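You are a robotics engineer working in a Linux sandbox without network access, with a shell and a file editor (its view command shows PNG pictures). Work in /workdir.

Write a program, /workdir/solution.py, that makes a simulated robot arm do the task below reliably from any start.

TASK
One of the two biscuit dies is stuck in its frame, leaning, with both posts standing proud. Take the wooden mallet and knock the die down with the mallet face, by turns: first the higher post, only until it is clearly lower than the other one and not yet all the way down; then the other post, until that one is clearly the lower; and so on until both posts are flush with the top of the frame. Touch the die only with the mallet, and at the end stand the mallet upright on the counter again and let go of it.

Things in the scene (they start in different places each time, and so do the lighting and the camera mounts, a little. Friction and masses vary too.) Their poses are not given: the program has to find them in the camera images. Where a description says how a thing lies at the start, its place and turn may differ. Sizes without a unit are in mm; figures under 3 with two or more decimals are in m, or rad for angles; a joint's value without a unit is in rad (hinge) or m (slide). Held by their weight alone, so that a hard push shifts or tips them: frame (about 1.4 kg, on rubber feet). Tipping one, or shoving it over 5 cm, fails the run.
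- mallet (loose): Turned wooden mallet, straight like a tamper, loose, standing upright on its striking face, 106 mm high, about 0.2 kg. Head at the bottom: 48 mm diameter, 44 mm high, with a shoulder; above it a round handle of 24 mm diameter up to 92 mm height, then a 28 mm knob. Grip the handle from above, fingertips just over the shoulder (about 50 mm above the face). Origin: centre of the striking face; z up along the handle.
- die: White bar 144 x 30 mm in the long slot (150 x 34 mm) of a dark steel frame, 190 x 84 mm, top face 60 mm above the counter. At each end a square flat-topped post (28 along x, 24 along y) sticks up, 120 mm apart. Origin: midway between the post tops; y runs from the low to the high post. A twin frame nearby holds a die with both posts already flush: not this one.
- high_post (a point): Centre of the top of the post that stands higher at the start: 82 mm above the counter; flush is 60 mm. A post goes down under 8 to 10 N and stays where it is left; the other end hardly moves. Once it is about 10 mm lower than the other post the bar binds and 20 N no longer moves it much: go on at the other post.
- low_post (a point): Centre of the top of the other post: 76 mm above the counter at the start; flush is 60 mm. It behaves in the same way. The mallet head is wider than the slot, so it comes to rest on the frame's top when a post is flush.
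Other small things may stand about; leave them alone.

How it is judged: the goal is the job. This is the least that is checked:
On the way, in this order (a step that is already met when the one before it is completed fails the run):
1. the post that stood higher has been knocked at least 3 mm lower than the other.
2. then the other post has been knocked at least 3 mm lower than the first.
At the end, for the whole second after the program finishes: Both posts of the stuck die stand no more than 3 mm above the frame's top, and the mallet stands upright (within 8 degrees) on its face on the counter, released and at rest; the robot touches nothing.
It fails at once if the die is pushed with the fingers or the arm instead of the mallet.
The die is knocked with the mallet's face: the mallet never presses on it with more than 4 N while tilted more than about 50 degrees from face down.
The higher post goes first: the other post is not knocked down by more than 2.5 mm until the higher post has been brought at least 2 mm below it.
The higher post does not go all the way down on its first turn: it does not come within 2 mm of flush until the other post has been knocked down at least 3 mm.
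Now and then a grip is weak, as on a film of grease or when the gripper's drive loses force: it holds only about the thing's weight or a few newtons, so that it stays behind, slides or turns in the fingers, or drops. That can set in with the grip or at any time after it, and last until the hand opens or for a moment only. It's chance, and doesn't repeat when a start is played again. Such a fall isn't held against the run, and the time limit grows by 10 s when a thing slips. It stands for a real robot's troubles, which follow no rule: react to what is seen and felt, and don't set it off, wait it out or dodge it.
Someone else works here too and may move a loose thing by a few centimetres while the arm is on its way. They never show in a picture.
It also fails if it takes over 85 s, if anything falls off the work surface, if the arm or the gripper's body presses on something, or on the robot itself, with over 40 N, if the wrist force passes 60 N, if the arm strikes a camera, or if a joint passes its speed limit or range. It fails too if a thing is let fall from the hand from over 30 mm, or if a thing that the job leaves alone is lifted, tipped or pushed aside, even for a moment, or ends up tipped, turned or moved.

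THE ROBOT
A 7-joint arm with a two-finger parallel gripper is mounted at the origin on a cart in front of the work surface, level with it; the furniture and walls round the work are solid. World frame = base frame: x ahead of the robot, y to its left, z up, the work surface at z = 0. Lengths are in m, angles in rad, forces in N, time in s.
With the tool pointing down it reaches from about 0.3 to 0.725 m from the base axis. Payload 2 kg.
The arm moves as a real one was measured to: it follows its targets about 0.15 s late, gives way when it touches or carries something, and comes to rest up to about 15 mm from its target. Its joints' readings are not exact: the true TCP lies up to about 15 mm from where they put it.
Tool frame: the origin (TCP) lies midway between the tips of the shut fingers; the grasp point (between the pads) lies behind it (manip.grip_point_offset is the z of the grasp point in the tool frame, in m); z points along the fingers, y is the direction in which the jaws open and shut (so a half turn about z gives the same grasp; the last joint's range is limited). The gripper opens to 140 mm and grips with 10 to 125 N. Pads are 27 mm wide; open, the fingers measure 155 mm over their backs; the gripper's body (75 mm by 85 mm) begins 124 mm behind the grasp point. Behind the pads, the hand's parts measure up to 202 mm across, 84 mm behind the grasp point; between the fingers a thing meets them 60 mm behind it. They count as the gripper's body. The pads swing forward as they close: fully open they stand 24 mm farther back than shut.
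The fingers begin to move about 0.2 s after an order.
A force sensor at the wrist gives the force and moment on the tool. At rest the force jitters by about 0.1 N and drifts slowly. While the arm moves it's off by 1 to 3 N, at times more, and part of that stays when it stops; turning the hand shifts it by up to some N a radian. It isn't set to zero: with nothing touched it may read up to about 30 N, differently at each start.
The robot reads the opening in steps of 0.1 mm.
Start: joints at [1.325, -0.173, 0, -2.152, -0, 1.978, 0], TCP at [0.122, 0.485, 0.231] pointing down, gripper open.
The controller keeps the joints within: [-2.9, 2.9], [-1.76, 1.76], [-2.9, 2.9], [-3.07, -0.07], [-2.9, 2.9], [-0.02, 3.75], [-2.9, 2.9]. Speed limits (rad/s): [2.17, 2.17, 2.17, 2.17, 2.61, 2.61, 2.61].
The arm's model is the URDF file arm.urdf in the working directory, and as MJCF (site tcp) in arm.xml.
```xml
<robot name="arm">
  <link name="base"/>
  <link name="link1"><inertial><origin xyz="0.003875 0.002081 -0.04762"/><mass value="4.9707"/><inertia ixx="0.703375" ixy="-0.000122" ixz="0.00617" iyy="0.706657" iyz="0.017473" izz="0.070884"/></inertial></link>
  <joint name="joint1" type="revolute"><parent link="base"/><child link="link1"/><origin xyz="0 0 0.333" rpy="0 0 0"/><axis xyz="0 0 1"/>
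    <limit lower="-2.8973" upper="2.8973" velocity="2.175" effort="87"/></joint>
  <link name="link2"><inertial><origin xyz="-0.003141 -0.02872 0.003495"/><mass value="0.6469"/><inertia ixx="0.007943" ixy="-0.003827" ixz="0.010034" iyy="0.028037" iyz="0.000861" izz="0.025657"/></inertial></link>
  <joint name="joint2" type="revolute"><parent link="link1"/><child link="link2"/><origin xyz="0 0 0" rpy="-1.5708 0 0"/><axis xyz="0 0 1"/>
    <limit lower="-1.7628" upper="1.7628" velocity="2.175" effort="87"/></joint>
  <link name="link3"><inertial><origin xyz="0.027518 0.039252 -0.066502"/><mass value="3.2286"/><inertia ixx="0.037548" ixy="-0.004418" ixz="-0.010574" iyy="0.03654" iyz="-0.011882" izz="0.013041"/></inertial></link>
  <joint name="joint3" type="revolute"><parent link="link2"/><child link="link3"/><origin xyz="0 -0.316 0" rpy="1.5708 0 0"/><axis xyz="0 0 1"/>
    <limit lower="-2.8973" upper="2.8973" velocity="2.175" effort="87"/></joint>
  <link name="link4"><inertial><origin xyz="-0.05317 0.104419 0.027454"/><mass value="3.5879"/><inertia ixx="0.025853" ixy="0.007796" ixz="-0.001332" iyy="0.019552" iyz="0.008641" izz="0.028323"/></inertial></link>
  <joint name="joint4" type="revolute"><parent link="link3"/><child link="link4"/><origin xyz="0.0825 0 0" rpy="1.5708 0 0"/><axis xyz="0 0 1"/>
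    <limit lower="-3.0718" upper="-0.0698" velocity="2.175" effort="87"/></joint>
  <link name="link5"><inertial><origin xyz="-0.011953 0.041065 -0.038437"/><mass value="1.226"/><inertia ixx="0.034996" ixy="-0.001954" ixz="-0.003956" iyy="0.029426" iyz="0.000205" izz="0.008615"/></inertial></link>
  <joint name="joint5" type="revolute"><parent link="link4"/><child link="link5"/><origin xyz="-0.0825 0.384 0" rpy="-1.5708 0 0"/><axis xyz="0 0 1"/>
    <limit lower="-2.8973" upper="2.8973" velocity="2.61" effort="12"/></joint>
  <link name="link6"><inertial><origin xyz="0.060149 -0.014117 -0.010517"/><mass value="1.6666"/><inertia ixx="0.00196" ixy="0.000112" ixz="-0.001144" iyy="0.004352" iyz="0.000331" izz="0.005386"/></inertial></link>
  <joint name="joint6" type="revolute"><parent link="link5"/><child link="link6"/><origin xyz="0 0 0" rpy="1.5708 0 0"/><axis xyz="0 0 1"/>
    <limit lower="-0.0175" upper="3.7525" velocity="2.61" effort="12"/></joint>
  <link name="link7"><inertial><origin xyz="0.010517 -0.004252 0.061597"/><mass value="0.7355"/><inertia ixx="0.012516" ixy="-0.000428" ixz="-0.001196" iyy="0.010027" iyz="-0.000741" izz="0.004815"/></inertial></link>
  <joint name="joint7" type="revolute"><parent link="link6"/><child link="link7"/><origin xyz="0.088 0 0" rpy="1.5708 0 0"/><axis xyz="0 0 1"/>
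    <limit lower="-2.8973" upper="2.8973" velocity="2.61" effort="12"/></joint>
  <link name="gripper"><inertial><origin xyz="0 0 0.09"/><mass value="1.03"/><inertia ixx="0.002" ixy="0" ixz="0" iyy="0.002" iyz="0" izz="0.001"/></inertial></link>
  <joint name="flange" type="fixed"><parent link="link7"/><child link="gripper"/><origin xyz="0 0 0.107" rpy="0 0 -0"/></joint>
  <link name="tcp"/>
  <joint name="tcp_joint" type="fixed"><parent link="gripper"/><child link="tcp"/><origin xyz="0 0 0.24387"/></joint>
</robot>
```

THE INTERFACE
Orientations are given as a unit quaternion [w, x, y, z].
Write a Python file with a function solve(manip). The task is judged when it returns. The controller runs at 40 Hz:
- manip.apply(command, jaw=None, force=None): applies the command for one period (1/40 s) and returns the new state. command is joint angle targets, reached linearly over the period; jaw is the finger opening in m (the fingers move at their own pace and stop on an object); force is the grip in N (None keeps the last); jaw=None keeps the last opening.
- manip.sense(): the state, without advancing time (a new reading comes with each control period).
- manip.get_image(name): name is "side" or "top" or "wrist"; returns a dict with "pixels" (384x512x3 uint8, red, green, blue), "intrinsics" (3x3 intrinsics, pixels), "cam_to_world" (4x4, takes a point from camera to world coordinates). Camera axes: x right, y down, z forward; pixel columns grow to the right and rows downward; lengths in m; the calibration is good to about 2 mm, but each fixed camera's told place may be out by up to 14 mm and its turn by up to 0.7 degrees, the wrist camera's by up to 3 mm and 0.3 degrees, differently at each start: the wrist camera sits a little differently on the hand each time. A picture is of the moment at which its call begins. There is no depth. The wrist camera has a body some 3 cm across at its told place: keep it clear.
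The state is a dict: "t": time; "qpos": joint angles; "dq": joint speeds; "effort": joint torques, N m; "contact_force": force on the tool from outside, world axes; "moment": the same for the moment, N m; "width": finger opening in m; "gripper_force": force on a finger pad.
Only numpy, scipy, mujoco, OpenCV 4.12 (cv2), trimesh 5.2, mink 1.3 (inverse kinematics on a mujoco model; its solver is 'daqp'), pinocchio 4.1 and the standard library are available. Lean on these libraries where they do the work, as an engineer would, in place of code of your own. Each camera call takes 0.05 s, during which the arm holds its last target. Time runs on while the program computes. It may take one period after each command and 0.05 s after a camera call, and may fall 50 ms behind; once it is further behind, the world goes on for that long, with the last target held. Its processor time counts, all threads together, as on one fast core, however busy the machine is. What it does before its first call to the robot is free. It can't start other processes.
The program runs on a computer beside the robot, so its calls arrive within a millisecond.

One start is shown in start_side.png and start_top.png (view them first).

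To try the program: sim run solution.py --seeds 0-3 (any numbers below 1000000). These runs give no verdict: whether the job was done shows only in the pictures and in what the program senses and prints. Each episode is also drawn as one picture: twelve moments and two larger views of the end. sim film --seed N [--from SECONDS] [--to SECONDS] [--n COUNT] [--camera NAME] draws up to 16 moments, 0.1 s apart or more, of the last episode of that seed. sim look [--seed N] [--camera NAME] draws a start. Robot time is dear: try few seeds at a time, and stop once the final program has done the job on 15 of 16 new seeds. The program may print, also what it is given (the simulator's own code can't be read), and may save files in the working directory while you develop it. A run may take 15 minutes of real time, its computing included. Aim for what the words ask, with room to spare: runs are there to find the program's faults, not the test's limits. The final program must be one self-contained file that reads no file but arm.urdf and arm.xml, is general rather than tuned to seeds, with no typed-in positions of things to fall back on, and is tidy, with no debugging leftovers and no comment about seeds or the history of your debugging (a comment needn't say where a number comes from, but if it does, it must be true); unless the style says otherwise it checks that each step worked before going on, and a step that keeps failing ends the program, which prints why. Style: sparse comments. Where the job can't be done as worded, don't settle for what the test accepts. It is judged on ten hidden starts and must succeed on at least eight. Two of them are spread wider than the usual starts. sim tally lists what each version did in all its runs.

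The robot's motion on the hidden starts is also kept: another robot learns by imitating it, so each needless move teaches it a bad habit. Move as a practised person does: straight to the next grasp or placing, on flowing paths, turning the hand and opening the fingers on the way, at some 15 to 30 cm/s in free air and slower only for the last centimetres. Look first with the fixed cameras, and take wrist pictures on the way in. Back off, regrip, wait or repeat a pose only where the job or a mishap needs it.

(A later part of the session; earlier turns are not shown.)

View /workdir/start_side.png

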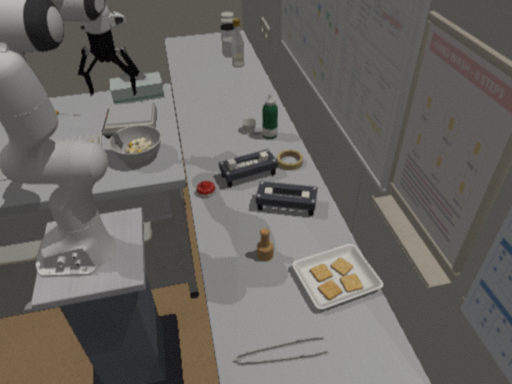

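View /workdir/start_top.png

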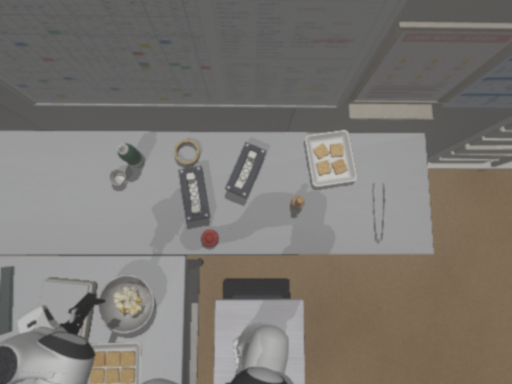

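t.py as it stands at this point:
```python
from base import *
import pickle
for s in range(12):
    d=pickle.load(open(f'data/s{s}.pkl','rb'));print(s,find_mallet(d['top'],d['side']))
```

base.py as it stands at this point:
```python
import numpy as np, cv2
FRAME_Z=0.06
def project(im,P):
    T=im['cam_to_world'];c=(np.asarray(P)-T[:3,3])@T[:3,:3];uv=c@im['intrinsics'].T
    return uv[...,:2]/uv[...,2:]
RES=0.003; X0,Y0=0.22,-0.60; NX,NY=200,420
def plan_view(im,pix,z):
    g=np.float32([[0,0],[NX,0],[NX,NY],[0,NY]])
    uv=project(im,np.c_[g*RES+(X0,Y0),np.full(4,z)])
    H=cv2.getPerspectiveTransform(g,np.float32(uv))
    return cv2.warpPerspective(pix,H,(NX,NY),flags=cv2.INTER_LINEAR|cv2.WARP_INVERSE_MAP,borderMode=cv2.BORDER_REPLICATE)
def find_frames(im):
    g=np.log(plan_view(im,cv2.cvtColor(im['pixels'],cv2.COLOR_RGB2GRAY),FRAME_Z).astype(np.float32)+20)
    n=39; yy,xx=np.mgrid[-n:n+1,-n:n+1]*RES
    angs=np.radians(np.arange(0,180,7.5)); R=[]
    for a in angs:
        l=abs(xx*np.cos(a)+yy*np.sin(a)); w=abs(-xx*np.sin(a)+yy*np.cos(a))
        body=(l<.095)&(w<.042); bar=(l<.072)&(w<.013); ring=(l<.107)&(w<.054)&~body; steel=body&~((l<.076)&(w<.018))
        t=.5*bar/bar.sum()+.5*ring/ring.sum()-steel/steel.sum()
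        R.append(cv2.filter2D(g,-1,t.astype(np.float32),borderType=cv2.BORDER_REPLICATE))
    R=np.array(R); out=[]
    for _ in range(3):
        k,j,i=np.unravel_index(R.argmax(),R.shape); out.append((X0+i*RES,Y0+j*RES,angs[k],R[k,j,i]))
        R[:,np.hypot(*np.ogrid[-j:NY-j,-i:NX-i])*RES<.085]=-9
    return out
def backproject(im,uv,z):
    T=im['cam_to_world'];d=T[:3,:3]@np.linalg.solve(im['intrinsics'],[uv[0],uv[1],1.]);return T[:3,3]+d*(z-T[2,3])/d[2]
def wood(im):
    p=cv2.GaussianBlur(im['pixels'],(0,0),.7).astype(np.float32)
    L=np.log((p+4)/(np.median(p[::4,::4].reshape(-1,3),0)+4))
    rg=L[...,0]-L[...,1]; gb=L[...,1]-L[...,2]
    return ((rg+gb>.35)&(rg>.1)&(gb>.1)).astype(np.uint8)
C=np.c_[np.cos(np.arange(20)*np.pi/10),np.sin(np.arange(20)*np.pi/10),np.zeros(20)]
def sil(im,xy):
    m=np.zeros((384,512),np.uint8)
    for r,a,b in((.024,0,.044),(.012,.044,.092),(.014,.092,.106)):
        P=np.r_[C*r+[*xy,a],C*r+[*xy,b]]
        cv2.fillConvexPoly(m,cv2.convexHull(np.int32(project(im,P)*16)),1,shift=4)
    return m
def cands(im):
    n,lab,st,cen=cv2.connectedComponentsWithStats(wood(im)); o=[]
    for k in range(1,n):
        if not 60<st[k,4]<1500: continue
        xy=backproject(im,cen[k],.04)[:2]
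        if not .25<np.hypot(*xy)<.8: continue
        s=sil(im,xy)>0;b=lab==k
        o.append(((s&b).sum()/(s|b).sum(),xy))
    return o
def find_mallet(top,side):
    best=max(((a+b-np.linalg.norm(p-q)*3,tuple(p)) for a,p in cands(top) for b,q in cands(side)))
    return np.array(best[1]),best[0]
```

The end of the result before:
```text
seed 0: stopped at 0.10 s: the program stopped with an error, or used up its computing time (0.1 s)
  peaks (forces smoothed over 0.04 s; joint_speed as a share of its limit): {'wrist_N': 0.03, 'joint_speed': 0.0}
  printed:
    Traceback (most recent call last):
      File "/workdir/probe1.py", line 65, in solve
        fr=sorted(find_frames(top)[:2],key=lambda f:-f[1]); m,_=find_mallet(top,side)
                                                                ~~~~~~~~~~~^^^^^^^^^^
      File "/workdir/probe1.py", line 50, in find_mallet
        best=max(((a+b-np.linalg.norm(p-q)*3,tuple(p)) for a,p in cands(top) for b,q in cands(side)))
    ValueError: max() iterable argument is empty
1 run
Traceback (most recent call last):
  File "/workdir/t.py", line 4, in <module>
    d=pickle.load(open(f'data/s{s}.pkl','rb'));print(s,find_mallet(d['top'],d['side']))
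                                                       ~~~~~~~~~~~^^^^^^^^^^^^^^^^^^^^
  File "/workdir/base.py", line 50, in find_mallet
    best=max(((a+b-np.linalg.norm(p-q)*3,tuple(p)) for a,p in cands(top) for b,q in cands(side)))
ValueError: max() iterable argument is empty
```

```bash
cd /workdir; cat > t.py <<'E'
from base import *
import pickle
np.set_printoptions(precision=2,suppress=True)
for s in range(12):
  d=pickle.load(open(f'data/s{s}.pkl','rb'))
  for n in ('top','side'):
    im=d[n];p=im['pixels'].astype(np.float32)
    ref=np.median(plan_view(im,p,0)[100:330,50:150].reshape(-1,3),0)
    L=np.log((cv2.GaussianBlur(p,(0,0),.7)+4)/(ref+4));rg=L[...,0]-L[...,1]; gb=L[...,1]-L[...,2]
    nn,lab,st,cen=cv2.connectedComponentsWithStats(((rg+gb>.3)).astype(np.uint8))
    o=[]
    for k in range(1,nn):
        xy=backproject(im,cen[k],.04)[:2]
        if 60<st[k,4]<1500 and .3<xy[0]<.6 and -.4<xy[1]<-.03: o.append((st[k,4],xy,np.percentile(rg[lab==k],[10,50,90]),np.percentile(gb[lab==k],[10,50,90])))
    print(s,n,ref,np.median(p.reshape(-1,3),0),*[x for q in o for x in q])
E
python t.py
```

```text
0 top [178.46 174.   167.35] [134. 112.  94.] 132 [ 0.51 -0.25] [0.18 0.22 0.23] [0.18 0.25 0.27]
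0 side [140.18 136.95 132.63] [81. 78. 74.] 416 [ 0.5  -0.26] [0.2  0.26 0.27] [0.23 0.33 0.36]
1 top [172.96 164.59 150.44] [137. 112.  83.] 124 [ 0.53 -0.08] [0.15 0.18 0.2 ] [0.21 0.29 0.32]
1 side [145.76 137.85 127.5 ] [100.  90.  71.] 349 [ 0.54 -0.11] [0.16 0.23 0.23] [0.25 0.41 0.44]
2 top [195.5  188.95 179.62] [145. 121.  92.] 126 [ 0.43 -0.21] [0.15 0.19 0.2 ] [0.22 0.31 0.32]
2 side [163.5  159.83 154.69] [84. 81. 75.] 412 [ 0.43 -0.2 ] [0.17 0.23 0.24] [0.24 0.39 0.41]
3 top [179.19 174.98 171.6 ] [134. 112.  90.] 125 [ 0.49 -0.25] [0.15 0.19 0.19] [0.21 0.28 0.29]
3 side [144.43 139.72 135.  ] [75. 71. 67.] 384 [ 0.49 -0.25] [0.17 0.22 0.23] [0.25 0.37 0.39]
4 top [196.03 198.47 191.91] [129. 112.  90.] 119 [ 0.39 -0.1 ] [0.14 0.18 0.2 ] [0.21 0.3  0.32]
4 side [147.5  142.88 135.77] [72. 68. 61.] 312 [ 0.4  -0.11] [0.14 0.17 0.22] [0.18 0.23 0.32]
5 top [194.   196.09 184.84] [127. 111.  90.] 114 [ 0.42 -0.15] [0.17 0.21 0.23] [0.19 0.29 0.3 ]
5 side [171.16 166.27 154.77] [78. 71. 63.] 354 [ 0.42 -0.14] [0.19 0.24 0.26] [0.25 0.38 0.41]
6 top [167.55 166.07 166.5 ] [111.  96.  78.] 104 [ 0.43 -0.21] [0.1  0.14 0.17] [0.19 0.23 0.27]
6 side [147.   143.04 143.23] [81. 77. 68.] 375 [ 0.44 -0.19] [0.16 0.23 0.26] [0.27 0.38 0.41]
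7 top [172.49 168.69 164.  ] [119. 102.  81.] 139 [ 0.41 -0.28] [0.15 0.21 0.22] [0.2  0.3  0.32]
7 side [177.51 174.31 169.26] [76. 74. 70.] 424 [ 0.4  -0.28] [0.19 0.25 0.25] [0.27 0.4  0.42]
8 top [198.15 201.96 183.01] [130. 114.  92.] 120 [ 0.51 -0.12] [0.15 0.18 0.27] [0.18 0.27 0.29]
8 side [170.52 161.69 146.88] [90. 84. 71.] 308 [ 0.51 -0.13] [0.14 0.16 0.19] [0.17 0.21 0.31]
9 top [190.   184.84 177.59] [129. 111.  89.]
9 side [168.27 162.94 157.19] [83. 79. 73.] 278 [ 0.58 -0.06] [0.16 0.19 0.25] [0.17 0.2  0.33]
10 top [180.44 172.   163.  ] [143. 118. 100.] 100 [ 0.44 -0.04] [0.15 0.18 0.2 ] [0.19 0.24 0.27]
10 side [141.31 134.   123.94] [99. 90. 80.]
11 top [171.   166.02 161.05] [142. 118.  92.] 127 [ 0.49 -0.08] [0.16 0.21 0.22] [0.2  0.29 0.31]
11 side [139.79 134.91 130.03] [95. 91. 80.] 354 [ 0.51 -0.07] [0.17 0.2  0.23] [0.2  0.25 0.32]
```

```bash
cd /workdir; python - <<'E'
import re
for f in ('base.py','probe1.py'):
    s=open(f).read()
    s=s.replace("np.median(p[::4,::4].reshape(-1,3),0)","np.median(plan_view(im,p,0)[100:330,50:150].reshape(-1,3),0)").replace("rg+gb>.35)&(rg>.1)&(gb>.1)","rg+gb>.25)&(rg>.07)&(gb>.1)")
    open(f,'w').write(s)
E
cat > t.py <<'E'
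from base import *
import pickle
for s in range(12):
    d=pickle.load(open(f'data/s{s}.pkl','rb'));print(s,find_mallet(d['top'],d['side']))
E
python t.py && sim run probe1.py --seeds 0-0
```

```text
0 (array([ 0.50889559, -0.25472633]), np.float64(1.4399814254026027))
1 (array([ 0.53163213, -0.07713107]), np.float64(1.4356727204179327))
2 (array([ 0.43014877, -0.20647622]), np.float64(1.5945810598071193))
3 (array([ 0.48925698, -0.25411134]), np.float64(1.4297165624887471))
4 (array([ 0.39500981, -0.09830086]), np.float64(1.3737474889016583))
5 (array([ 0.42074014, -0.14583083]), np.float64(1.4193847814263618))
6 (array([ 0.42618999, -0.20739741]), np.float64(1.3414817291047407))
7 (array([ 0.41339407, -0.28455056]), np.float64(1.4534789758990412))
8 (array([ 0.51165551, -0.11817268]), np.float64(1.396792531942689))
9 (array([ 0.60337443, -0.06008017]), np.float64(1.3064422145309478))
10 (array([ 0.43690104, -0.03775058]), np.float64(1.2469576156876))
11 (array([ 0.48627416, -0.07953746]), np.float64(1.5451838664564326))
seed 0: ran (9.35 s, 0.1 s of it while the program computed)
  peaks (forces smoothed over 0.04 s; joint_speed as a share of its limit): {'wrist_N': 2.53, 'joint_speed': 0.34}
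  printed:
    [0.12163082 0.4848239  0.2299783  1.32498971] [[ 2.43338159e-01  9.69941360e-01 -5.46623561e-04]
     [ 9.69938922e-01 -2.43338773e-01 -2.17462340e-03]
     [-2.24227188e-03 -1.02261327e-06 -9.99997486e-01]]
seed 0 drawn, picture: /workdir/pics/film_14_0.png
1 run
```

```bash
cd /workdir; cat > t.py <<'E'
import pickle,cv2,numpy as np
np.set_printoptions(precision=4,suppress=True,linewidth=200)
d=pickle.load(open('data/p1.pkl','rb'))
P=[p['pixels'] for p in d['pics']]; print(len(P))
P+= [P[0]*0]*(-len(P)%4)
cv2.imwrite('pics/w.png',np.vstack([np.hstack(P[i:i+4]) for i in range(0,len(P),4)])[...,::-1])
for l in d['log'][::6]: print('%.3f'%l['t'],l['x'][:3],(l['p']-l['x'][:3])*1000,l['qpos']-l['cmd'],l['contact_force'].round(1),l['width'])
E
python t.py
```

View /workdir/pics/w.png

```text
17
0.225 [0.1218 0.4847 0.23  ] [-0.1682  0.1001  0.0147] [ 0.0004  0.0024 -0.      0.0031  0.     -0.003   0.    ] [  4.7   8.5 -14.4] 0.14003900000000002
0.375 [0.1297 0.4799 0.2294] [-8.0975  4.8172  0.3725] [ 0.0181  0.0103  0.      0.0126  0.     -0.0049  0.0007] [  4.    8.7 -13.8] 0.14003900000000002
0.575 [0.1482 0.4685 0.2282] [-15.7803  10.8377  -1.03  ] [ 0.0376  0.0268 -0.0008  0.0276  0.     -0.009   0.0029] [  2.3  10.1 -15.4] 0.14003900000000002
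0.725 [0.1754 0.4517 0.2264] [-24.9606  18.9751  -1.8368] [ 0.0648  0.0442 -0.004   0.0448  0.     -0.0145  0.0079] [  3.1   8.6 -14.5] 0.14003900000000002
0.925 [0.2098 0.4306 0.2241] [-22.7683  17.4748  -1.7627] [ 0.0656  0.0409 -0.0081  0.0422 -0.     -0.0209  0.0112] [  3.5   8.9 -15.4] 0.14003900000000002
1.075 [0.2496 0.4061 0.2214] [-34.0316  22.0779   0.0814] [ 0.0953  0.0304 -0.0115  0.0363  0.     -0.0279  0.0107] [  3.4   9.9 -14.1] 0.14003900000000002
1.275 [0.2931 0.3794 0.2185] [-30.0305  16.3526   0.4139] [ 0.0837  0.0117 -0.0136  0.0185 -0.     -0.0314  0.0093] [  3.4   9.5 -14.5] 0.14003900000000002
1.425 [0.3387 0.3514 0.2155] [-40.6101  19.9953   2.198 ] [ 0.1054 -0.0164 -0.0159 -0.0067  0.     -0.0306  0.0035] [  4.3   8.6 -15.6] 0.14003900000000002
1.625 [0.3844 0.3232 0.2124] [-35.2594  12.8807   1.759 ] [ 0.0826 -0.0476 -0.0165 -0.0445 -0.     -0.0099  0.0005] [  4.3   9.9 -13.4] 0.14003900000000002
1.775 [0.4288 0.2959 0.2095] [-44.2832  15.629    0.9015] [ 0.0928 -0.075  -0.0169 -0.0795  0.      0.0007 -0.0109] [  3.8   9.6 -15. ] 0.14003900000000002
1.975 [0.4701 0.2706 0.2067] [-34.0322  10.3704   1.8068] [ 0.0665 -0.0755 -0.0169 -0.0837  0.      0.012  -0.0186] [  4.7   7.8 -14.1] 0.14003900000000002
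2.125 [0.5064 0.2482 0.2043] [-37.0003  12.1647   0.5409] [ 0.0674 -0.0843 -0.017  -0.1014  0.      0.0202 -0.0309] [  3.9   8.7 -14.8] 0.14003900000000002
2.325 [0.5363 0.2298 0.2023] [-23.9887   6.4815   0.1111] [ 0.0444 -0.0682 -0.017  -0.0886 -0.      0.031  -0.0446] [  5.1   9.1 -13.9] 0.14003900000000002
2.475 [0.5579 0.2166 0.2009] [-19.9524   5.6954  -1.4697] [ 0.0387 -0.0634 -0.0169 -0.0901 -0.      0.0417 -0.0512] [  4.7   8.1 -14.9] 0.14003900000000002
2.675 [0.5695 0.2094 0.2001] [-5.9407  1.8876 -2.4875] [ 0.0236 -0.0372 -0.0169 -0.0619  0.      0.0485 -0.0385] [  5.6   8.4 -14.6] 0.14003900000000002
2.825 [0.5708 0.2069 0.1999] [ 3.047   0.0518 -3.6648] [ 0.0157 -0.0149 -0.0169 -0.036   0.      0.0471 -0.0329] [  5.4   7.8 -14.3] 0.14003900000000002
2.975 [0.5692 0.195  0.1988] [ 5.6448 11.8786 -3.1156] [ 0.0324  0.0067 -0.0166 -0.0048  0.      0.0351 -0.0284] [  4.8   9.1 -14.3] 0.13597800000000002
3.175 [0.5662 0.1727 0.1969] [10.7563 19.1162 -2.2799] [ 0.0419  0.0347 -0.0166  0.0365  0.      0.0137 -0.0296] [  4.7   7.6 -14.9] 0.08646000000000001
3.325 [0.5621 0.142  0.1943] [15.3464 30.8309 -2.3832] [ 0.0604  0.0632 -0.0166  0.0751  0.     -0.0042 -0.0345] [  6.1   8.5 -14.7] 0.080041
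3.525 [0.557  0.1044 0.191 ] [12.3578 24.8902 -2.5895] [ 0.055   0.0622 -0.0166  0.0754 -0.     -0.0226 -0.0376] [  5.7   6.  -15.7] 0.080041
3.675 [0.5513 0.0619 0.1873] [10.1322 37.8105  0.4622] [ 0.0809  0.0632 -0.0166  0.0851 -0.     -0.0404 -0.037 ] [  4.1   9.3 -14.2] 0.080041
3.875 [0.5452 0.0162 0.1834] [ 4.9363 27.5032 -0.1154] [ 0.0665  0.0481 -0.0168  0.0659  0.     -0.048  -0.0344] [  5.7   5.4 -14.4] 0.080041
4.025 [ 0.5389 -0.031   0.1793] [ 5.6726 40.6903  1.0547] [ 0.0922  0.0413 -0.0168  0.0599  0.     -0.0479 -0.0302] [  4.7  10.3 -14.1] 0.080041
4.225 [ 0.5326 -0.0779  0.1753] [ 2.972  27.8081 -0.2441] [ 0.0693  0.0254 -0.0173  0.0364  0.     -0.0387 -0.0249] [  4.9   3.2 -14.1] 0.080041
4.375 [ 0.5266 -0.1228  0.1714] [ 3.6671 38.5813  0.8397] [ 0.089   0.0121 -0.0174  0.0227 -0.     -0.0361 -0.02  ] [  4.6  10.2 -14.3] 0.080041
4.575 [ 0.5211 -0.1638  0.1679] [-1.1965 24.6519  1.9727] [ 0.0605 -0.0071 -0.0175  0.001  -0.     -0.0275 -0.0166] [  4.4   4.9 -15.2] 0.080041
4.725 [ 0.5163 -0.1993  0.1648] [-2.4423 31.4889  3.4873] [ 0.0702 -0.0269 -0.0175 -0.0206  0.     -0.0211 -0.0152] [  5.2   8.6 -14.3] 0.080041
4.925 [ 0.5126 -0.2274  0.1624] [-7.1426 18.481   0.2321] [ 0.0432 -0.0316 -0.0175 -0.0371 -0.     -0.0038 -0.0153] [  4.4   5.8 -14.2] 0.080041
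5.075 [ 0.51   -0.2464  0.1607] [-6.879  18.0903 -0.1422] [ 0.0418 -0.032  -0.0174 -0.0392  0.     -0.0014 -0.0163] [  4.9   7.1 -15.2] 0.080041
5.275 [ 0.5089 -0.2545  0.16  ] [-7.535   5.0263 -1.032 ] [ 0.0198 -0.0182 -0.0175 -0.0246 -0.     -0.0009 -0.0168] [  4.5   6.  -14.6] 0.080041
5.425 [ 0.5089 -0.2547  0.16  ] [-7.1425  0.414  -2.1772] [ 0.0127 -0.0095 -0.0174 -0.0164 -0.     -0.0009 -0.0169] [  4.7   7.1 -14.5] 0.080041
5.575 [ 0.5089 -0.2547  0.16  ] [-5.9091  1.6543 -2.1634] [ 0.0127 -0.0083 -0.0144 -0.0148  0.     -0.0009 -0.0169] [  5.    7.9 -14.5] 0.080041
5.725 [ 0.5089 -0.2547  0.16  ] [-5.5928  1.962  -2.0236] [ 0.0127 -0.0083 -0.0137 -0.0146 -0.     -0.0009 -0.0168] [  4.8   7.6 -14.4] 0.080041
5.925 [ 0.5089 -0.2547  0.16  ] [-5.6156  1.9407 -2.0354] [ 0.0127 -0.0083 -0.0137 -0.0146  0.     -0.0009 -0.0169] [  5.    7.8 -14.5] 0.080041
6.075 [ 0.5089 -0.2547  0.16  ] [-5.6113  1.9553 -2.0443] [ 0.0127 -0.0083 -0.0137 -0.0146 -0.     -0.0009 -0.0169] [  4.7   7.6 -14.4] 0.080041
6.225 [ 0.5089 -0.2547  0.16  ] [-5.5778  1.9796 -2.0267] [ 0.0127 -0.0083 -0.0137 -0.0146 -0.     -0.0008 -0.0168] [  4.7   7.7 -14.8] 0.080041
6.425 [ 0.5089 -0.2547  0.1598] [-5.6181  1.9689 -1.8538] [ 0.0127 -0.0085 -0.0137 -0.0143  0.     -0.0014 -0.0168] [  4.8   7.7 -14.8] 0.080041
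6.575 [ 0.5089 -0.2547  0.1518] [-5.6493  1.9682  6.0475] [ 0.0127 -0.0166 -0.0137 -0.0034  0.     -0.0206 -0.0169] [  4.7   7.8 -14.3] 0.080041
6.725 [ 0.5089 -0.2547  0.1375] [-6.0267  2.1355 15.6726] [ 0.0127 -0.0239 -0.0137  0.0144 -0.     -0.051  -0.0169] [  5.3   7.7 -13.1] 0.080041
6.875 [ 0.5089 -0.2547  0.1245] [-5.4322  1.7928 13.8965] [ 0.0127 -0.017  -0.0137  0.02    0.     -0.0545 -0.0169] [  5.2   7.6 -13.4] 0.080041
7.025 [ 0.5089 -0.2547  0.12  ] [-5.1693  1.5611  2.1517] [ 0.0127  0.001  -0.0137  0.0123  0.     -0.0325 -0.0169] [  5.    7.2 -15.4] 0.080041
7.175 [ 0.5089 -0.2547  0.12  ] [-4.2736  1.0589 -3.4554] [ 0.0126  0.0106 -0.0137  0.0096 -0.     -0.0198 -0.0169] [  4.9   8.  -14.9] 0.080041
7.325 [ 0.5089 -0.2547  0.12  ] [-3.6359  0.6872 -3.2852] [ 0.0126  0.0106 -0.0138  0.0096 -0.     -0.0177 -0.0169] [  5.3   7.8 -14.6] 0.080041
7.475 [ 0.5089 -0.2547  0.12  ] [-3.5766  0.7099 -3.2694] [ 0.0126  0.0106 -0.0137  0.0096  0.     -0.0176 -0.0169] [  5.2   7.7 -14.8] 0.080041
7.625 [ 0.5089 -0.2547  0.12  ] [-3.5454  0.6803 -3.2585] [ 0.0126  0.0106 -0.0137  0.0096  0.     -0.0175 -0.0169] [  5.1   7.8 -14.9] 0.080041
7.775 [ 0.5089 -0.2547  0.12  ] [-3.5341  0.7164 -3.2462] [ 0.0126  0.0106 -0.0137  0.0096  0.     -0.0175 -0.0169] [  5.3   7.8 -14.6] 0.080041
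7.925 [ 0.5089 -0.2547  0.12  ] [-3.5671  0.6893 -3.2665] [ 0.0126  0.0106 -0.0137  0.0096 -0.     -0.0175 -0.0169] [  5.3   7.8 -14.5] 0.080041
```

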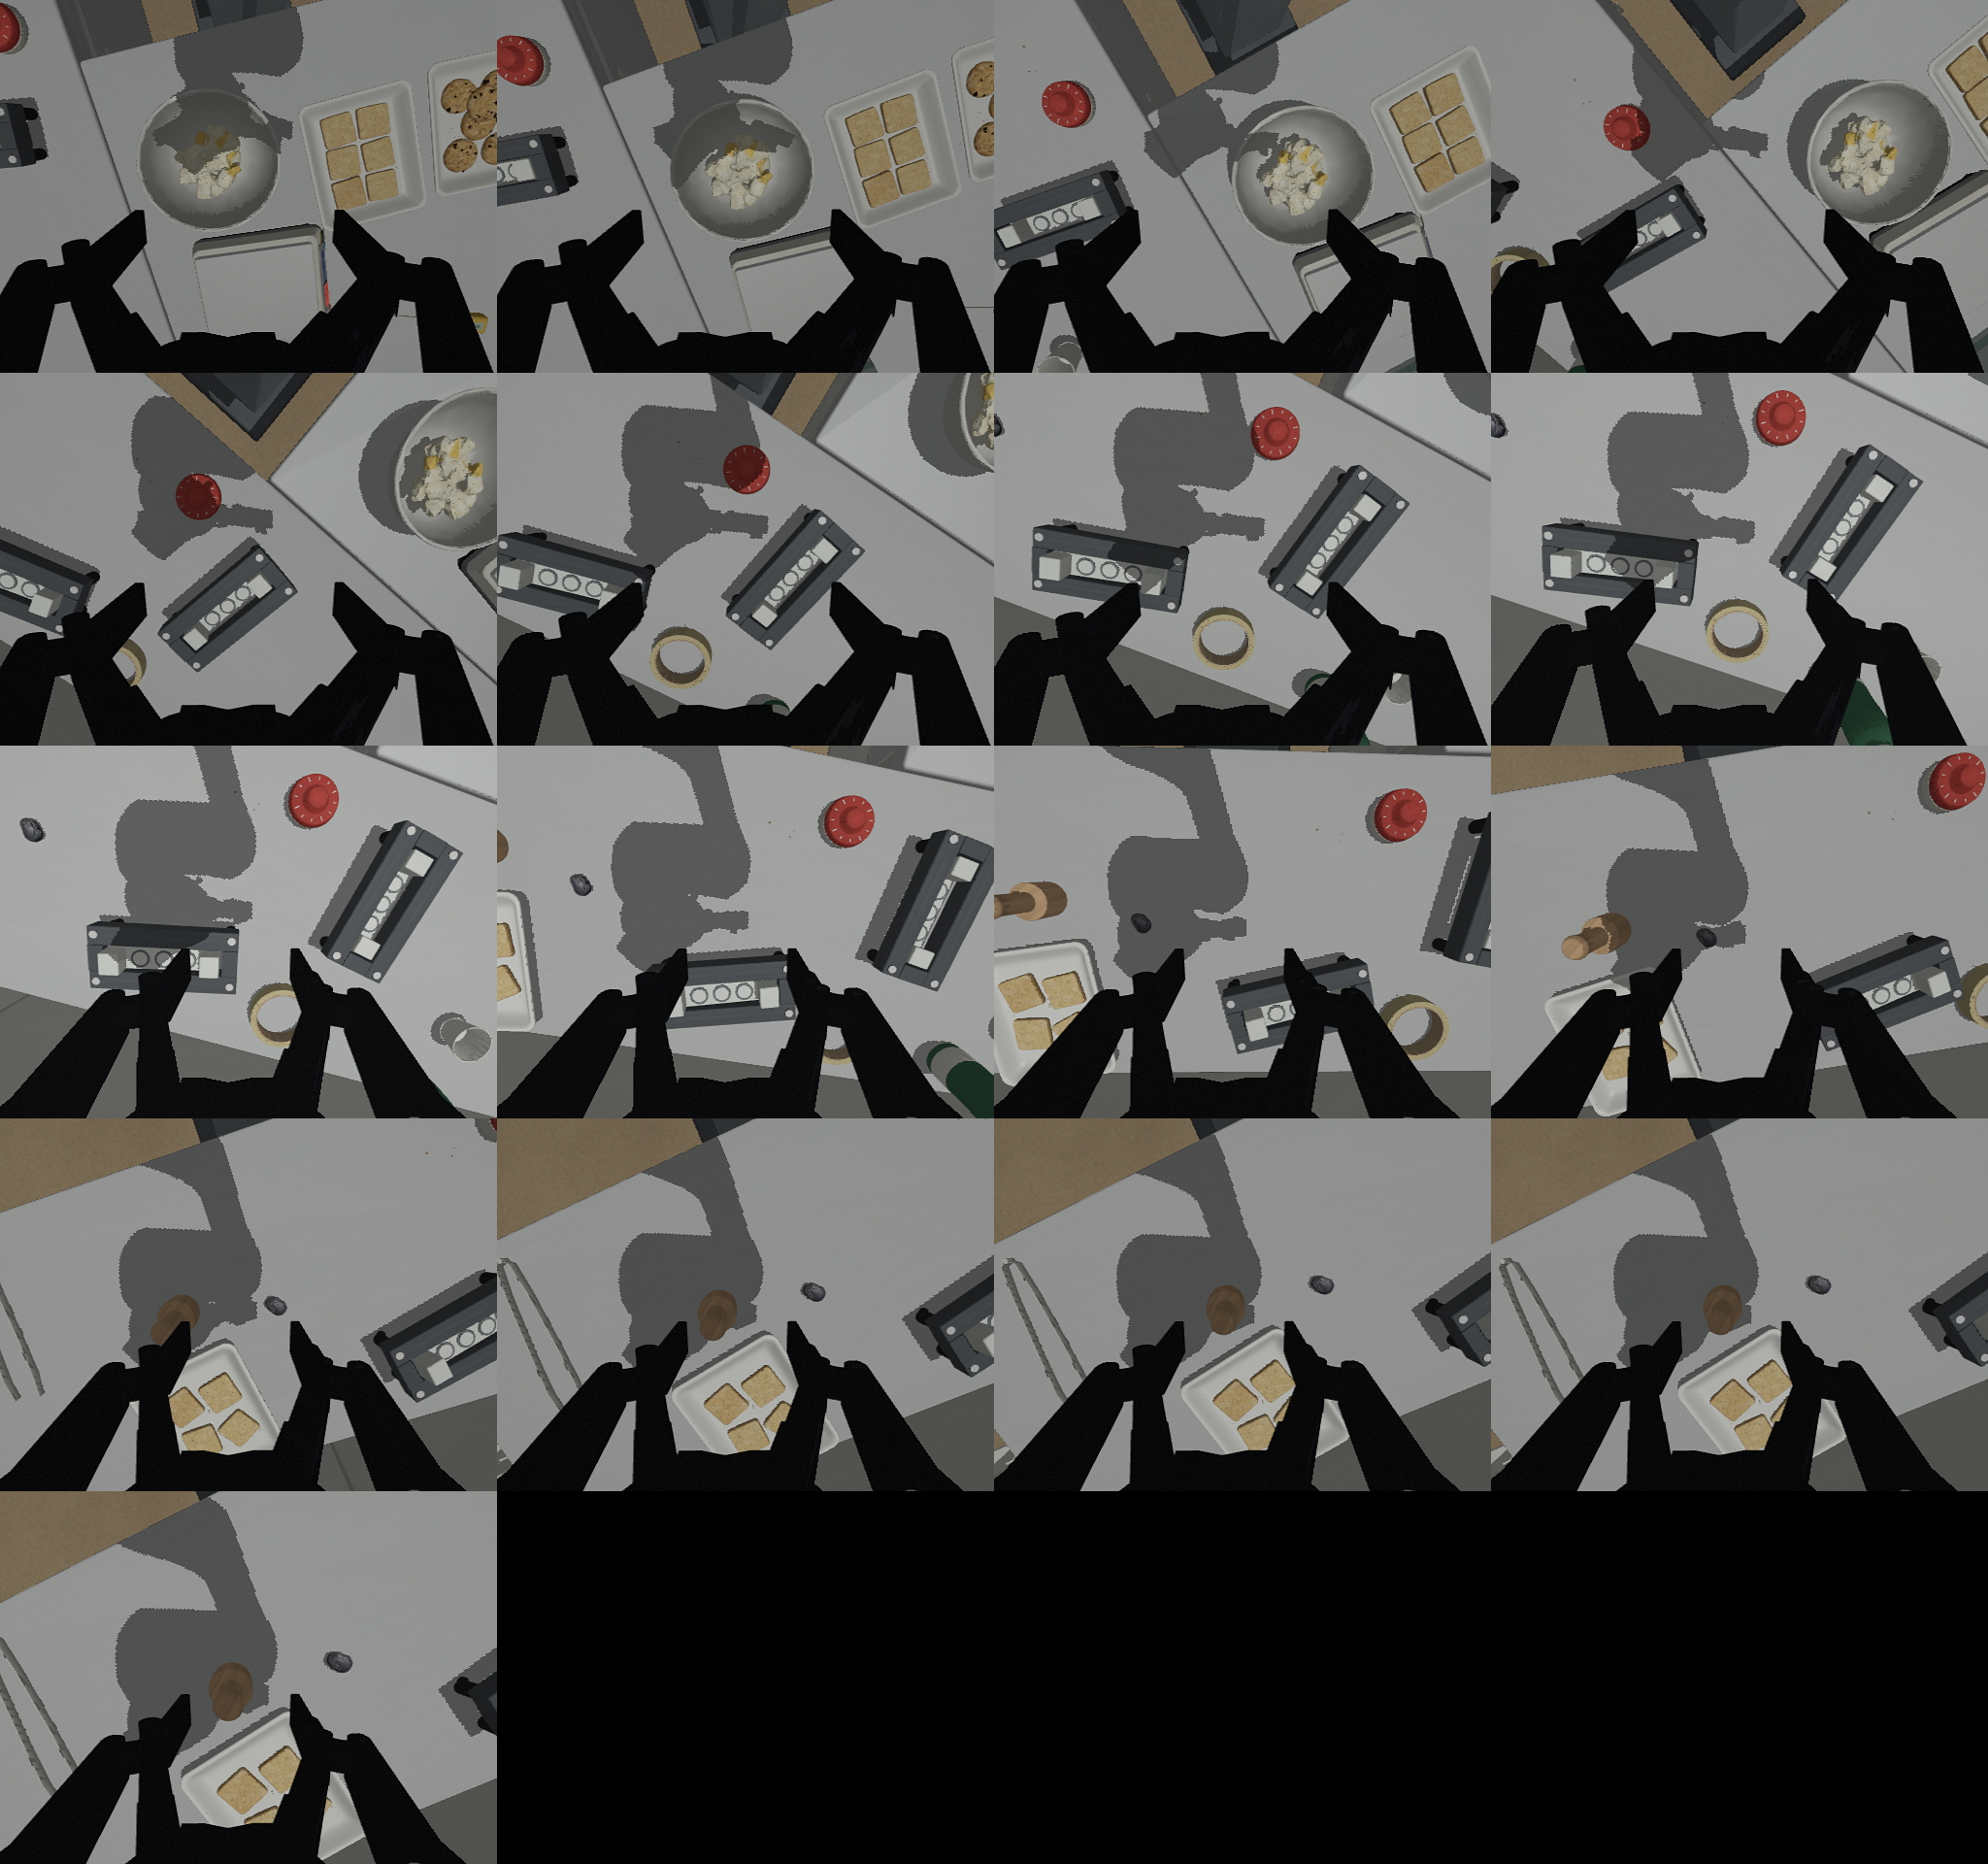

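```bash
cd /workdir; cat > t.py <<'E'
import pickle,cv2,numpy as np
from base import *
d=pickle.load(open('data/p1.pkl','rb'))
o=[]
for k,f in ((6,0),(6,1),(8,1),(9,1),(4,0),(5,1)):
    im=d['pics'][k]; u,v=project(im,[*d['fr'][f][:2],.06])
    o.append(cv2.resize(cv2.getRectSubPix(im['pixels'],(200,160),(int(u)+.5,int(v)+.5)),None,fx=4,fy=4,interpolation=cv2.INTER_NEAREST))
cv2.imwrite('pics/w.png',(np.vstack([np.hstack(o[i:i+2]) for i in range(0,6,2)])[...,::-1]*1.3).clip(0,255).astype(np.uint8))
E
python t.py
```

View /workdir/pics/w.png

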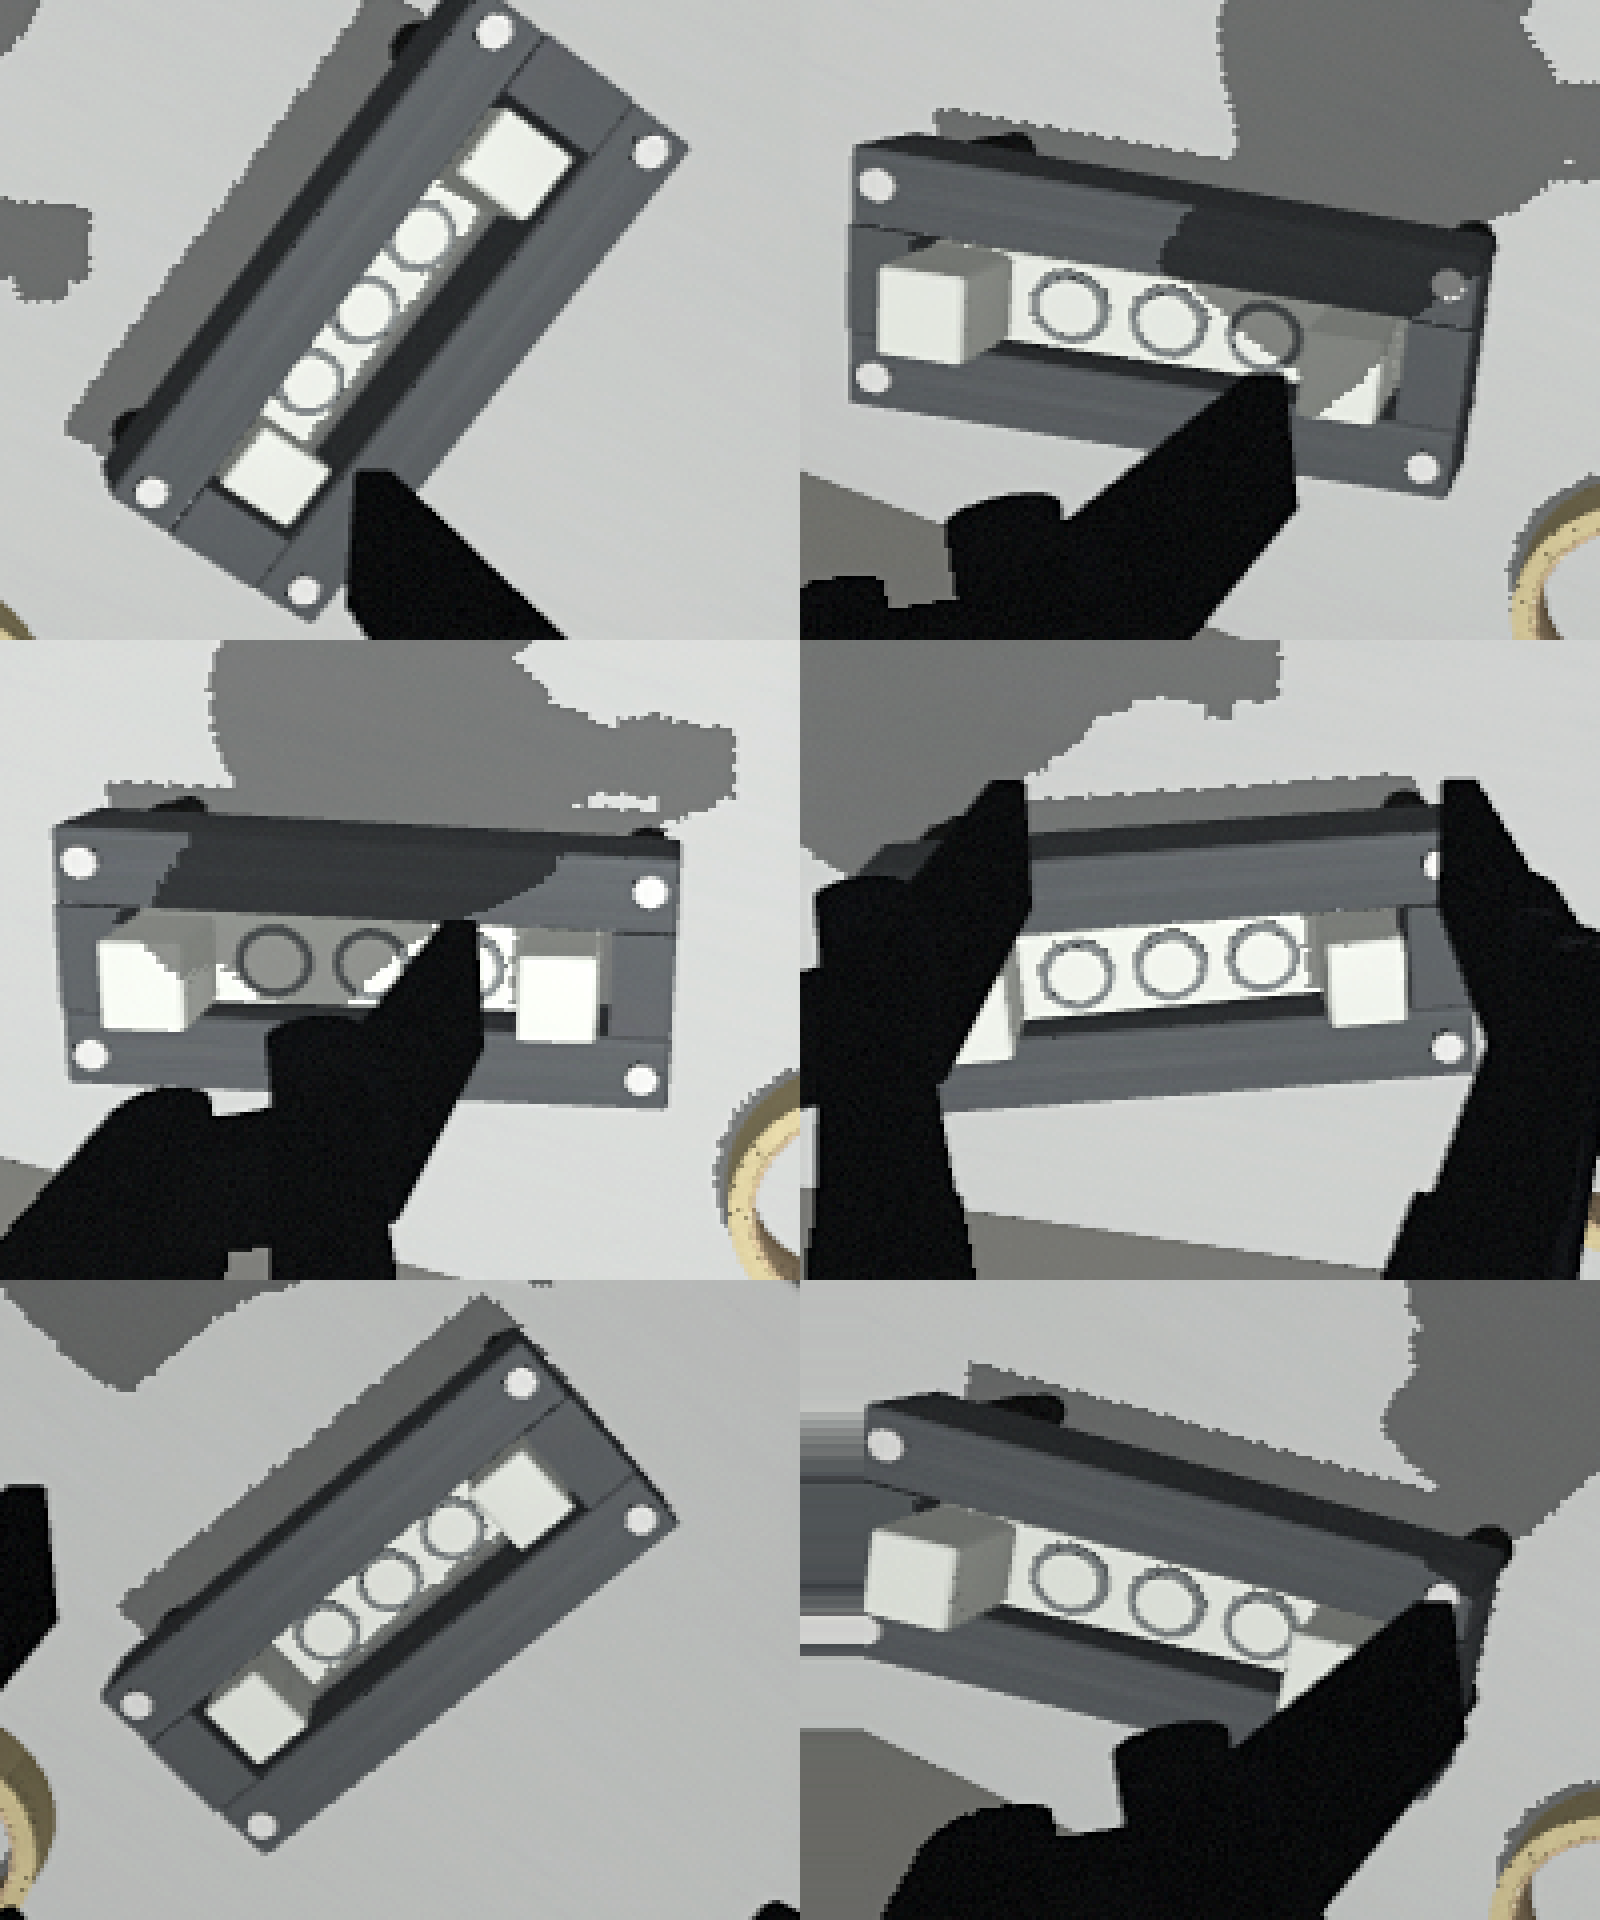

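```bash
cd /workdir; cat > ident.py <<'E'
import pickle,numpy as np,mujoco
from scipy.optimize import least_squares
np.set_printoptions(precision=3,suppress=True,linewidth=200)
d=pickle.load(open('data/p1.pkl','rb'));L=d['log']
m=mujoco.MjModel.from_xml_path('arm.xml');D=mujoco.MjData(m)
t=np.array([l['t'] for l in L]);q=np.array([l['qpos'] for l in L]);dq=np.array([l['dq'] for l in L]);c=np.array([l['cmd'] for l in L]);e=np.array([l['effort'] for l in L])
G=[];Js=[]
for a,b in zip(q,dq):
    D.qpos[:]=a;D.qvel[:]=b;mujoco.mj_forward(m,D);G.append(D.qfrc_bias.copy())
    jp=np.zeros((3,7));jr=jp.copy();mujoco.mj_jac(m,D,jp,jr,D.xpos[-1],m.nbody-1);Js.append(np.r_[jp,jr])
r=e-np.array(G)
for i in list(range(0,24))+list(range(200,250,2)): print('%.3f'%t[i],(c-q)[i]*1000,dq[i],r[i])
E
python ident.py
```

```text
0.225 [-0.399 -2.413  0.043 -3.131 -0.028  2.954 -0.019] [ 0.002 -0.    -0.002  0.     0.003 -0.001 -0.003] [ 0.005 -0.713 -0.054  0.311  0.036  0.048 -0.056]
0.250 [-1.541 -2.97  -0.014 -3.779 -0.034  3.052 -0.023] [ 0.001 -0.     0.002 -0.    -0.001 -0.002 -0.001] [-0.004 -0.703 -0.009  0.306  0.023  0.043 -0.058]
0.275 [-3.422 -3.775  0.014 -4.85  -0.018  3.271 -0.109] [ 0.002 -0.     0.003 -0.    -0.004  0.002  0.002] [ 0.005 -0.729 -0.031  0.335  0.016  0.056 -0.068]
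0.300 [-6.088 -4.996 -0.013 -6.281 -0.024  3.546 -0.226] [ 0.001 -0.002  0.002 -0.    -0.001  0.002  0.001] [-0.079 -0.325 -0.119 -0.208  0.005  0.042 -0.061]
0.325 [-9.409 -6.501  0.021 -8.092  0.015  3.909 -0.319] [ 0.001 -0.     0.001 -0.003 -0.002 -0.001 -0.001] [-0.381 -0.353 -0.368 -0.245 -0.003  0.029 -0.046]
0.350 [-13.435  -8.25    0.02  -10.196  -0.007   4.37   -0.476] [-0.002 -0.003  0.002 -0.005  0.001  0.    -0.   ] [-0.828 -0.4   -0.758 -0.227 -0.057  0.04  -0.011]
0.375 [-18.139 -10.312  -0.008 -12.565  -0.024   4.854  -0.682] [-0.009 -0.005  0.004 -0.01   0.001  0.001 -0.003] [-1.347 -0.535 -1.189 -0.267 -0.089  0.048 -0.009]
0.400 [-23.254 -12.579   0.014 -15.101   0.02    5.446  -0.896] [-0.017 -0.001  0.003 -0.015 -0.001  0.003  0.   ] [-1.919 -0.688 -1.694 -0.277 -0.107  0.034  0.022]
0.425 [-28.568 -15.06   -0.029 -17.866  -0.026   6.002  -1.194] [-0.042  0.     0.    -0.018  0.001  0.001  0.002] [-2.39  -0.858 -2.194 -0.311 -0.193  0.027  0.041]
0.450 [-33.87  -17.764   0.016 -20.73   -0.037   6.679  -1.526] [-0.074 -0.001 -0.    -0.025 -0.001  0.001 -0.001] [-2.745 -1.067 -2.519 -0.32  -0.236  0.025  0.009]
0.475 [-38.994 -20.658   0.003 -23.675  -0.018   7.391  -1.906] [-0.109  0.004  0.002 -0.027  0.004  0.003  0.001] [-2.937 -1.321 -2.783 -0.334 -0.261  0.014 -0.013]
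0.500 [-43.828 -23.681   0.065 -26.702   0.005   8.154  -2.356] [-0.142  0.002 -0.003 -0.031  0.005  0.003 -0.002] [-3.025 -1.59  -2.907 -0.316 -0.317  0.034 -0.059]
0.575 [-37.602 -26.783   0.812 -27.563  -0.007   8.964  -2.936] [-0.253 -0.001 -0.018 -0.048  0.001  0.003 -0.001] [-2.806 -2.513 -2.761 -0.253 -0.432  0.058 -0.237]
0.600 [-40.494 -29.919   1.296 -30.385   0.005   9.826  -3.556] [-0.259 -0.001 -0.029 -0.05   0.001 -0.002 -0.001] [-1.108 -2.707 -1.27   0.006 -0.294  0.122 -0.348]
0.625 [-44.11  -33.081   1.922 -33.372   0.006  10.696  -4.251] [-0.238 -0.003 -0.032 -0.046 -0.002  0.003  0.   ] [ 0.381 -2.826  0.134  0.225 -0.204  0.175 -0.422]
0.650 [-48.683 -36.254   2.703 -36.461  -0.015  11.608  -5.007] [-0.232 -0.009 -0.028 -0.043  0.     0.003  0.001] [-0.132 -3.047 -0.207  0.051 -0.24   0.141 -0.405]
0.675 [-53.885 -39.263   3.305 -39.522  -0.049  12.54   -5.875] [-0.237 -0.016 -0.021 -0.05   0.004  0.001 -0.002] [-0.852 -3.179 -0.827 -0.081 -0.271  0.094 -0.408]
0.700 [-59.303 -41.921   3.695 -42.324   0.025  13.482  -6.815] [-0.253 -0.026 -0.009 -0.06   0.002  0.001  0.   ] [-1.507 -3.298 -1.425 -0.14  -0.325  0.089 -0.375]
0.725 [-64.787 -44.201   3.99  -44.786  -0.026  14.481  -7.909] [-0.278 -0.044 -0.006 -0.077 -0.    -0.003 -0.002] [-2.055 -3.345 -1.949 -0.176 -0.377  0.108 -0.398]
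0.750 [-70.09  -45.987   4.217 -46.797  -0.037  15.512  -9.055] [-0.31  -0.061 -0.01  -0.089 -0.002 -0.001 -0.003] [-2.428 -3.341 -2.338 -0.171 -0.453  0.103 -0.404]
0.775 [-75.125 -47.255   4.451 -48.34   -0.026  16.552 -10.317] [-0.343 -0.075 -0.012 -0.105  0.003  0.    -0.003] [-2.662 -3.291 -2.57  -0.174 -0.521  0.128 -0.462]
0.800 [-79.725 -47.96    4.781 -49.365   0.015  17.578 -11.673] [-0.378 -0.087 -0.015 -0.116  0.001 -0.001 -0.007] [-2.749 -3.225 -2.703 -0.151 -0.565  0.174 -0.526]
0.825 [-83.956 -48.155   5.188 -49.899   0.005  18.669 -12.984] [-0.415 -0.099 -0.018 -0.129 -0.003  0.002 -0.01 ] [-2.709 -3.111 -2.689 -0.111 -0.612  0.184 -0.575]
0.850 [-87.711 -47.818   5.729 -49.933  -0.     19.739 -14.065] [-0.448 -0.11  -0.025 -0.137  0.003  0.002 -0.029] [-2.599 -2.981 -2.586 -0.091 -0.594  0.219 -0.603]
5.975 [-12.67    8.309  13.757  14.599  -0.005   0.88   16.876] [-0.001  0.001  0.    -0.002 -0.003  0.    -0.   ] [-0.534 -0.577  0.673  1.786  0.187  0.559  0.342]
6.025 [-12.628   8.294  13.739  14.599  -0.014   0.896  16.879] [-0.002 -0.    -0.001 -0.001  0.002 -0.001  0.001] [-0.543 -0.598  0.685  1.781  0.196  0.585  0.319]
6.075 [-12.651   8.294  13.701  14.588   0.012   0.876  16.86 ] [-0.001 -0.001 -0.    -0.003  0.001 -0.004  0.002] [-0.545 -0.591  0.68   1.801  0.187  0.592  0.345]
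6.125 [-12.692   8.313  13.753  14.572  -0.014   0.856  16.872] [ 0.004 -0.001  0.003  0.001 -0.001  0.002  0.   ] [-0.524 -0.574  0.671  1.79   0.187  0.576  0.332]
6.175 [-12.645   8.291  13.714  14.609  -0.028   0.885  16.842] [-0.002 -0.002  0.001  0.002 -0.002  0.001  0.001] [-0.556 -0.6    0.678  1.83   0.181  0.568  0.353]
6.225 [-12.708   8.316  13.696  14.583   0.008   0.84   16.843] [-0.003  0.     0.001  0.004  0.002  0.     0.   ] [-0.562 -0.596  0.678  1.813  0.147  0.602  0.333]
6.275 [-12.663   8.279  13.73   14.554  -0.005   0.834  16.878] [ 0.     0.002 -0.     0.001  0.002  0.002 -0.001] [-0.549 -0.606  0.66   1.785  0.152  0.541  0.354]
6.325 [-12.689   8.31   13.699  14.583  -0.057   0.872  16.876] [ 0.     0.003 -0.     0.001  0.001  0.002 -0.003] [-0.526 -0.597  0.662  1.792  0.132  0.574  0.347]
6.425 [-12.678   8.492  13.718  14.324  -0.002   1.369  16.824] [-0.    -0.001  0.002 -0.001  0.    -0.001 -0.002] [-0.546 -0.604  0.686  1.788  0.164  0.585  0.333]
6.475 [-12.655  10.047  13.725  12.197   0.033   5.022  16.841] [ 0.    -0.    -0.     0.     0.    -0.001 -0.001] [-0.544 -0.575  0.682  1.787  0.189  0.584  0.345]
6.525 [-12.687  12.909  13.714   8.469  -0.024  11.602  16.875] [-0.002 -0.002 -0.001 -0.002 -0.001  0.     0.001] [-0.526 -0.25   0.664  1.53   0.17   0.573  0.31 ]
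6.575 [-12.671  16.593  13.741   3.441  -0.014  20.557  16.871] [ 0.002  0.012 -0.     0.    -0.002  0.001  0.001] [-0.559  0.48   0.643  0.811  0.179  0.604  0.335]
6.625 [-12.714  20.292  13.757  -2.306  -0.021  31.157  16.897] [ 0.     0.036  0.001 -0.002 -0.002 -0.002 -0.001] [-0.583  1.161  0.662  0.067  0.176  0.713  0.343]
6.675 [-12.664  23.014  13.762  -8.513  -0.01   42.13   16.87 ] [ 0.001  0.075 -0.003  0.002 -0.     0.03   0.001] [-0.581  1.68   0.619 -0.696  0.171  0.798  0.338]
6.725 [-12.67   23.936  13.726 -14.383   0.014  51.046  16.862] [-0.002  0.114 -0.    -0.017 -0.001  0.096  0.002] [-0.574  1.736  0.627 -1.196  0.157  0.789  0.358]
6.775 [-12.647  23.183  13.726 -18.518  -0.007  56.033  16.853] [ 0.002  0.141 -0.    -0.052 -0.002  0.165 -0.002] [-0.593  1.422  0.628 -1.207  0.151  0.763  0.325]
6.825 [-12.656  20.84   13.708 -20.298  -0.003  56.999  16.863] [ 0.002  0.164  0.002 -0.082  0.001  0.214 -0.001] [-0.585  0.702  0.62  -0.797  0.15   0.792  0.326]
6.875 [-12.679  16.974  13.711 -19.956  -0.013  54.512  16.879] [-0.004  0.171  0.002 -0.095  0.001  0.238 -0.001] [-0.59  -0.165  0.601 -0.214  0.161  0.84   0.345]
6.925 [-12.668  11.897  13.703 -18.186  -0.     49.2    16.868] [-0.002  0.168 -0.001 -0.094  0.001  0.234  0.   ] [-0.601 -1.04   0.636  0.333  0.178  0.872  0.352]
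6.975 [-12.675   5.726  13.739 -15.415  -0.012  41.532  16.868] [-0.001  0.154  0.001 -0.078 -0.003  0.211 -0.   ] [-0.564 -1.794  0.664  0.739  0.199  0.927  0.349]
7.025 [-12.686  -0.954  13.747 -12.265  -0.006  32.477  16.882] [ 0.001  0.127 -0.002 -0.056 -0.001  0.171 -0.   ] [-0.572 -2.322  0.677  1.048  0.185  0.942  0.321]
7.075 [-12.65   -6.274  13.698 -10.227  -0.01   25.477  16.871] [-0.001  0.089 -0.001 -0.027  0.001  0.109  0.   ] [-0.578 -2.765  0.668  1.201  0.155  0.947  0.349]
7.125 [-12.659  -9.61   13.698  -9.555  -0.003  21.498  16.87 ] [-0.003  0.046  0.003  0.    -0.001  0.05   0.   ] [-0.568 -2.734  0.648  1.136  0.192  0.948  0.323]
7.175 [-12.631 -10.627  13.72   -9.594   0.009  19.808  16.862] [ 0.002 -0.001  0.001  0.001  0.001  0.017 -0.003] [-0.555 -2.169  0.673  0.862  0.192  0.891  0.334]
7.225 [-12.644 -10.602  13.671  -9.572  -0.035  18.822  16.906] [-0.     0.002 -0.002 -0.     0.003  0.029  0.001] [-0.573 -2.053  0.682  0.74   0.17   0.776  0.326]
```

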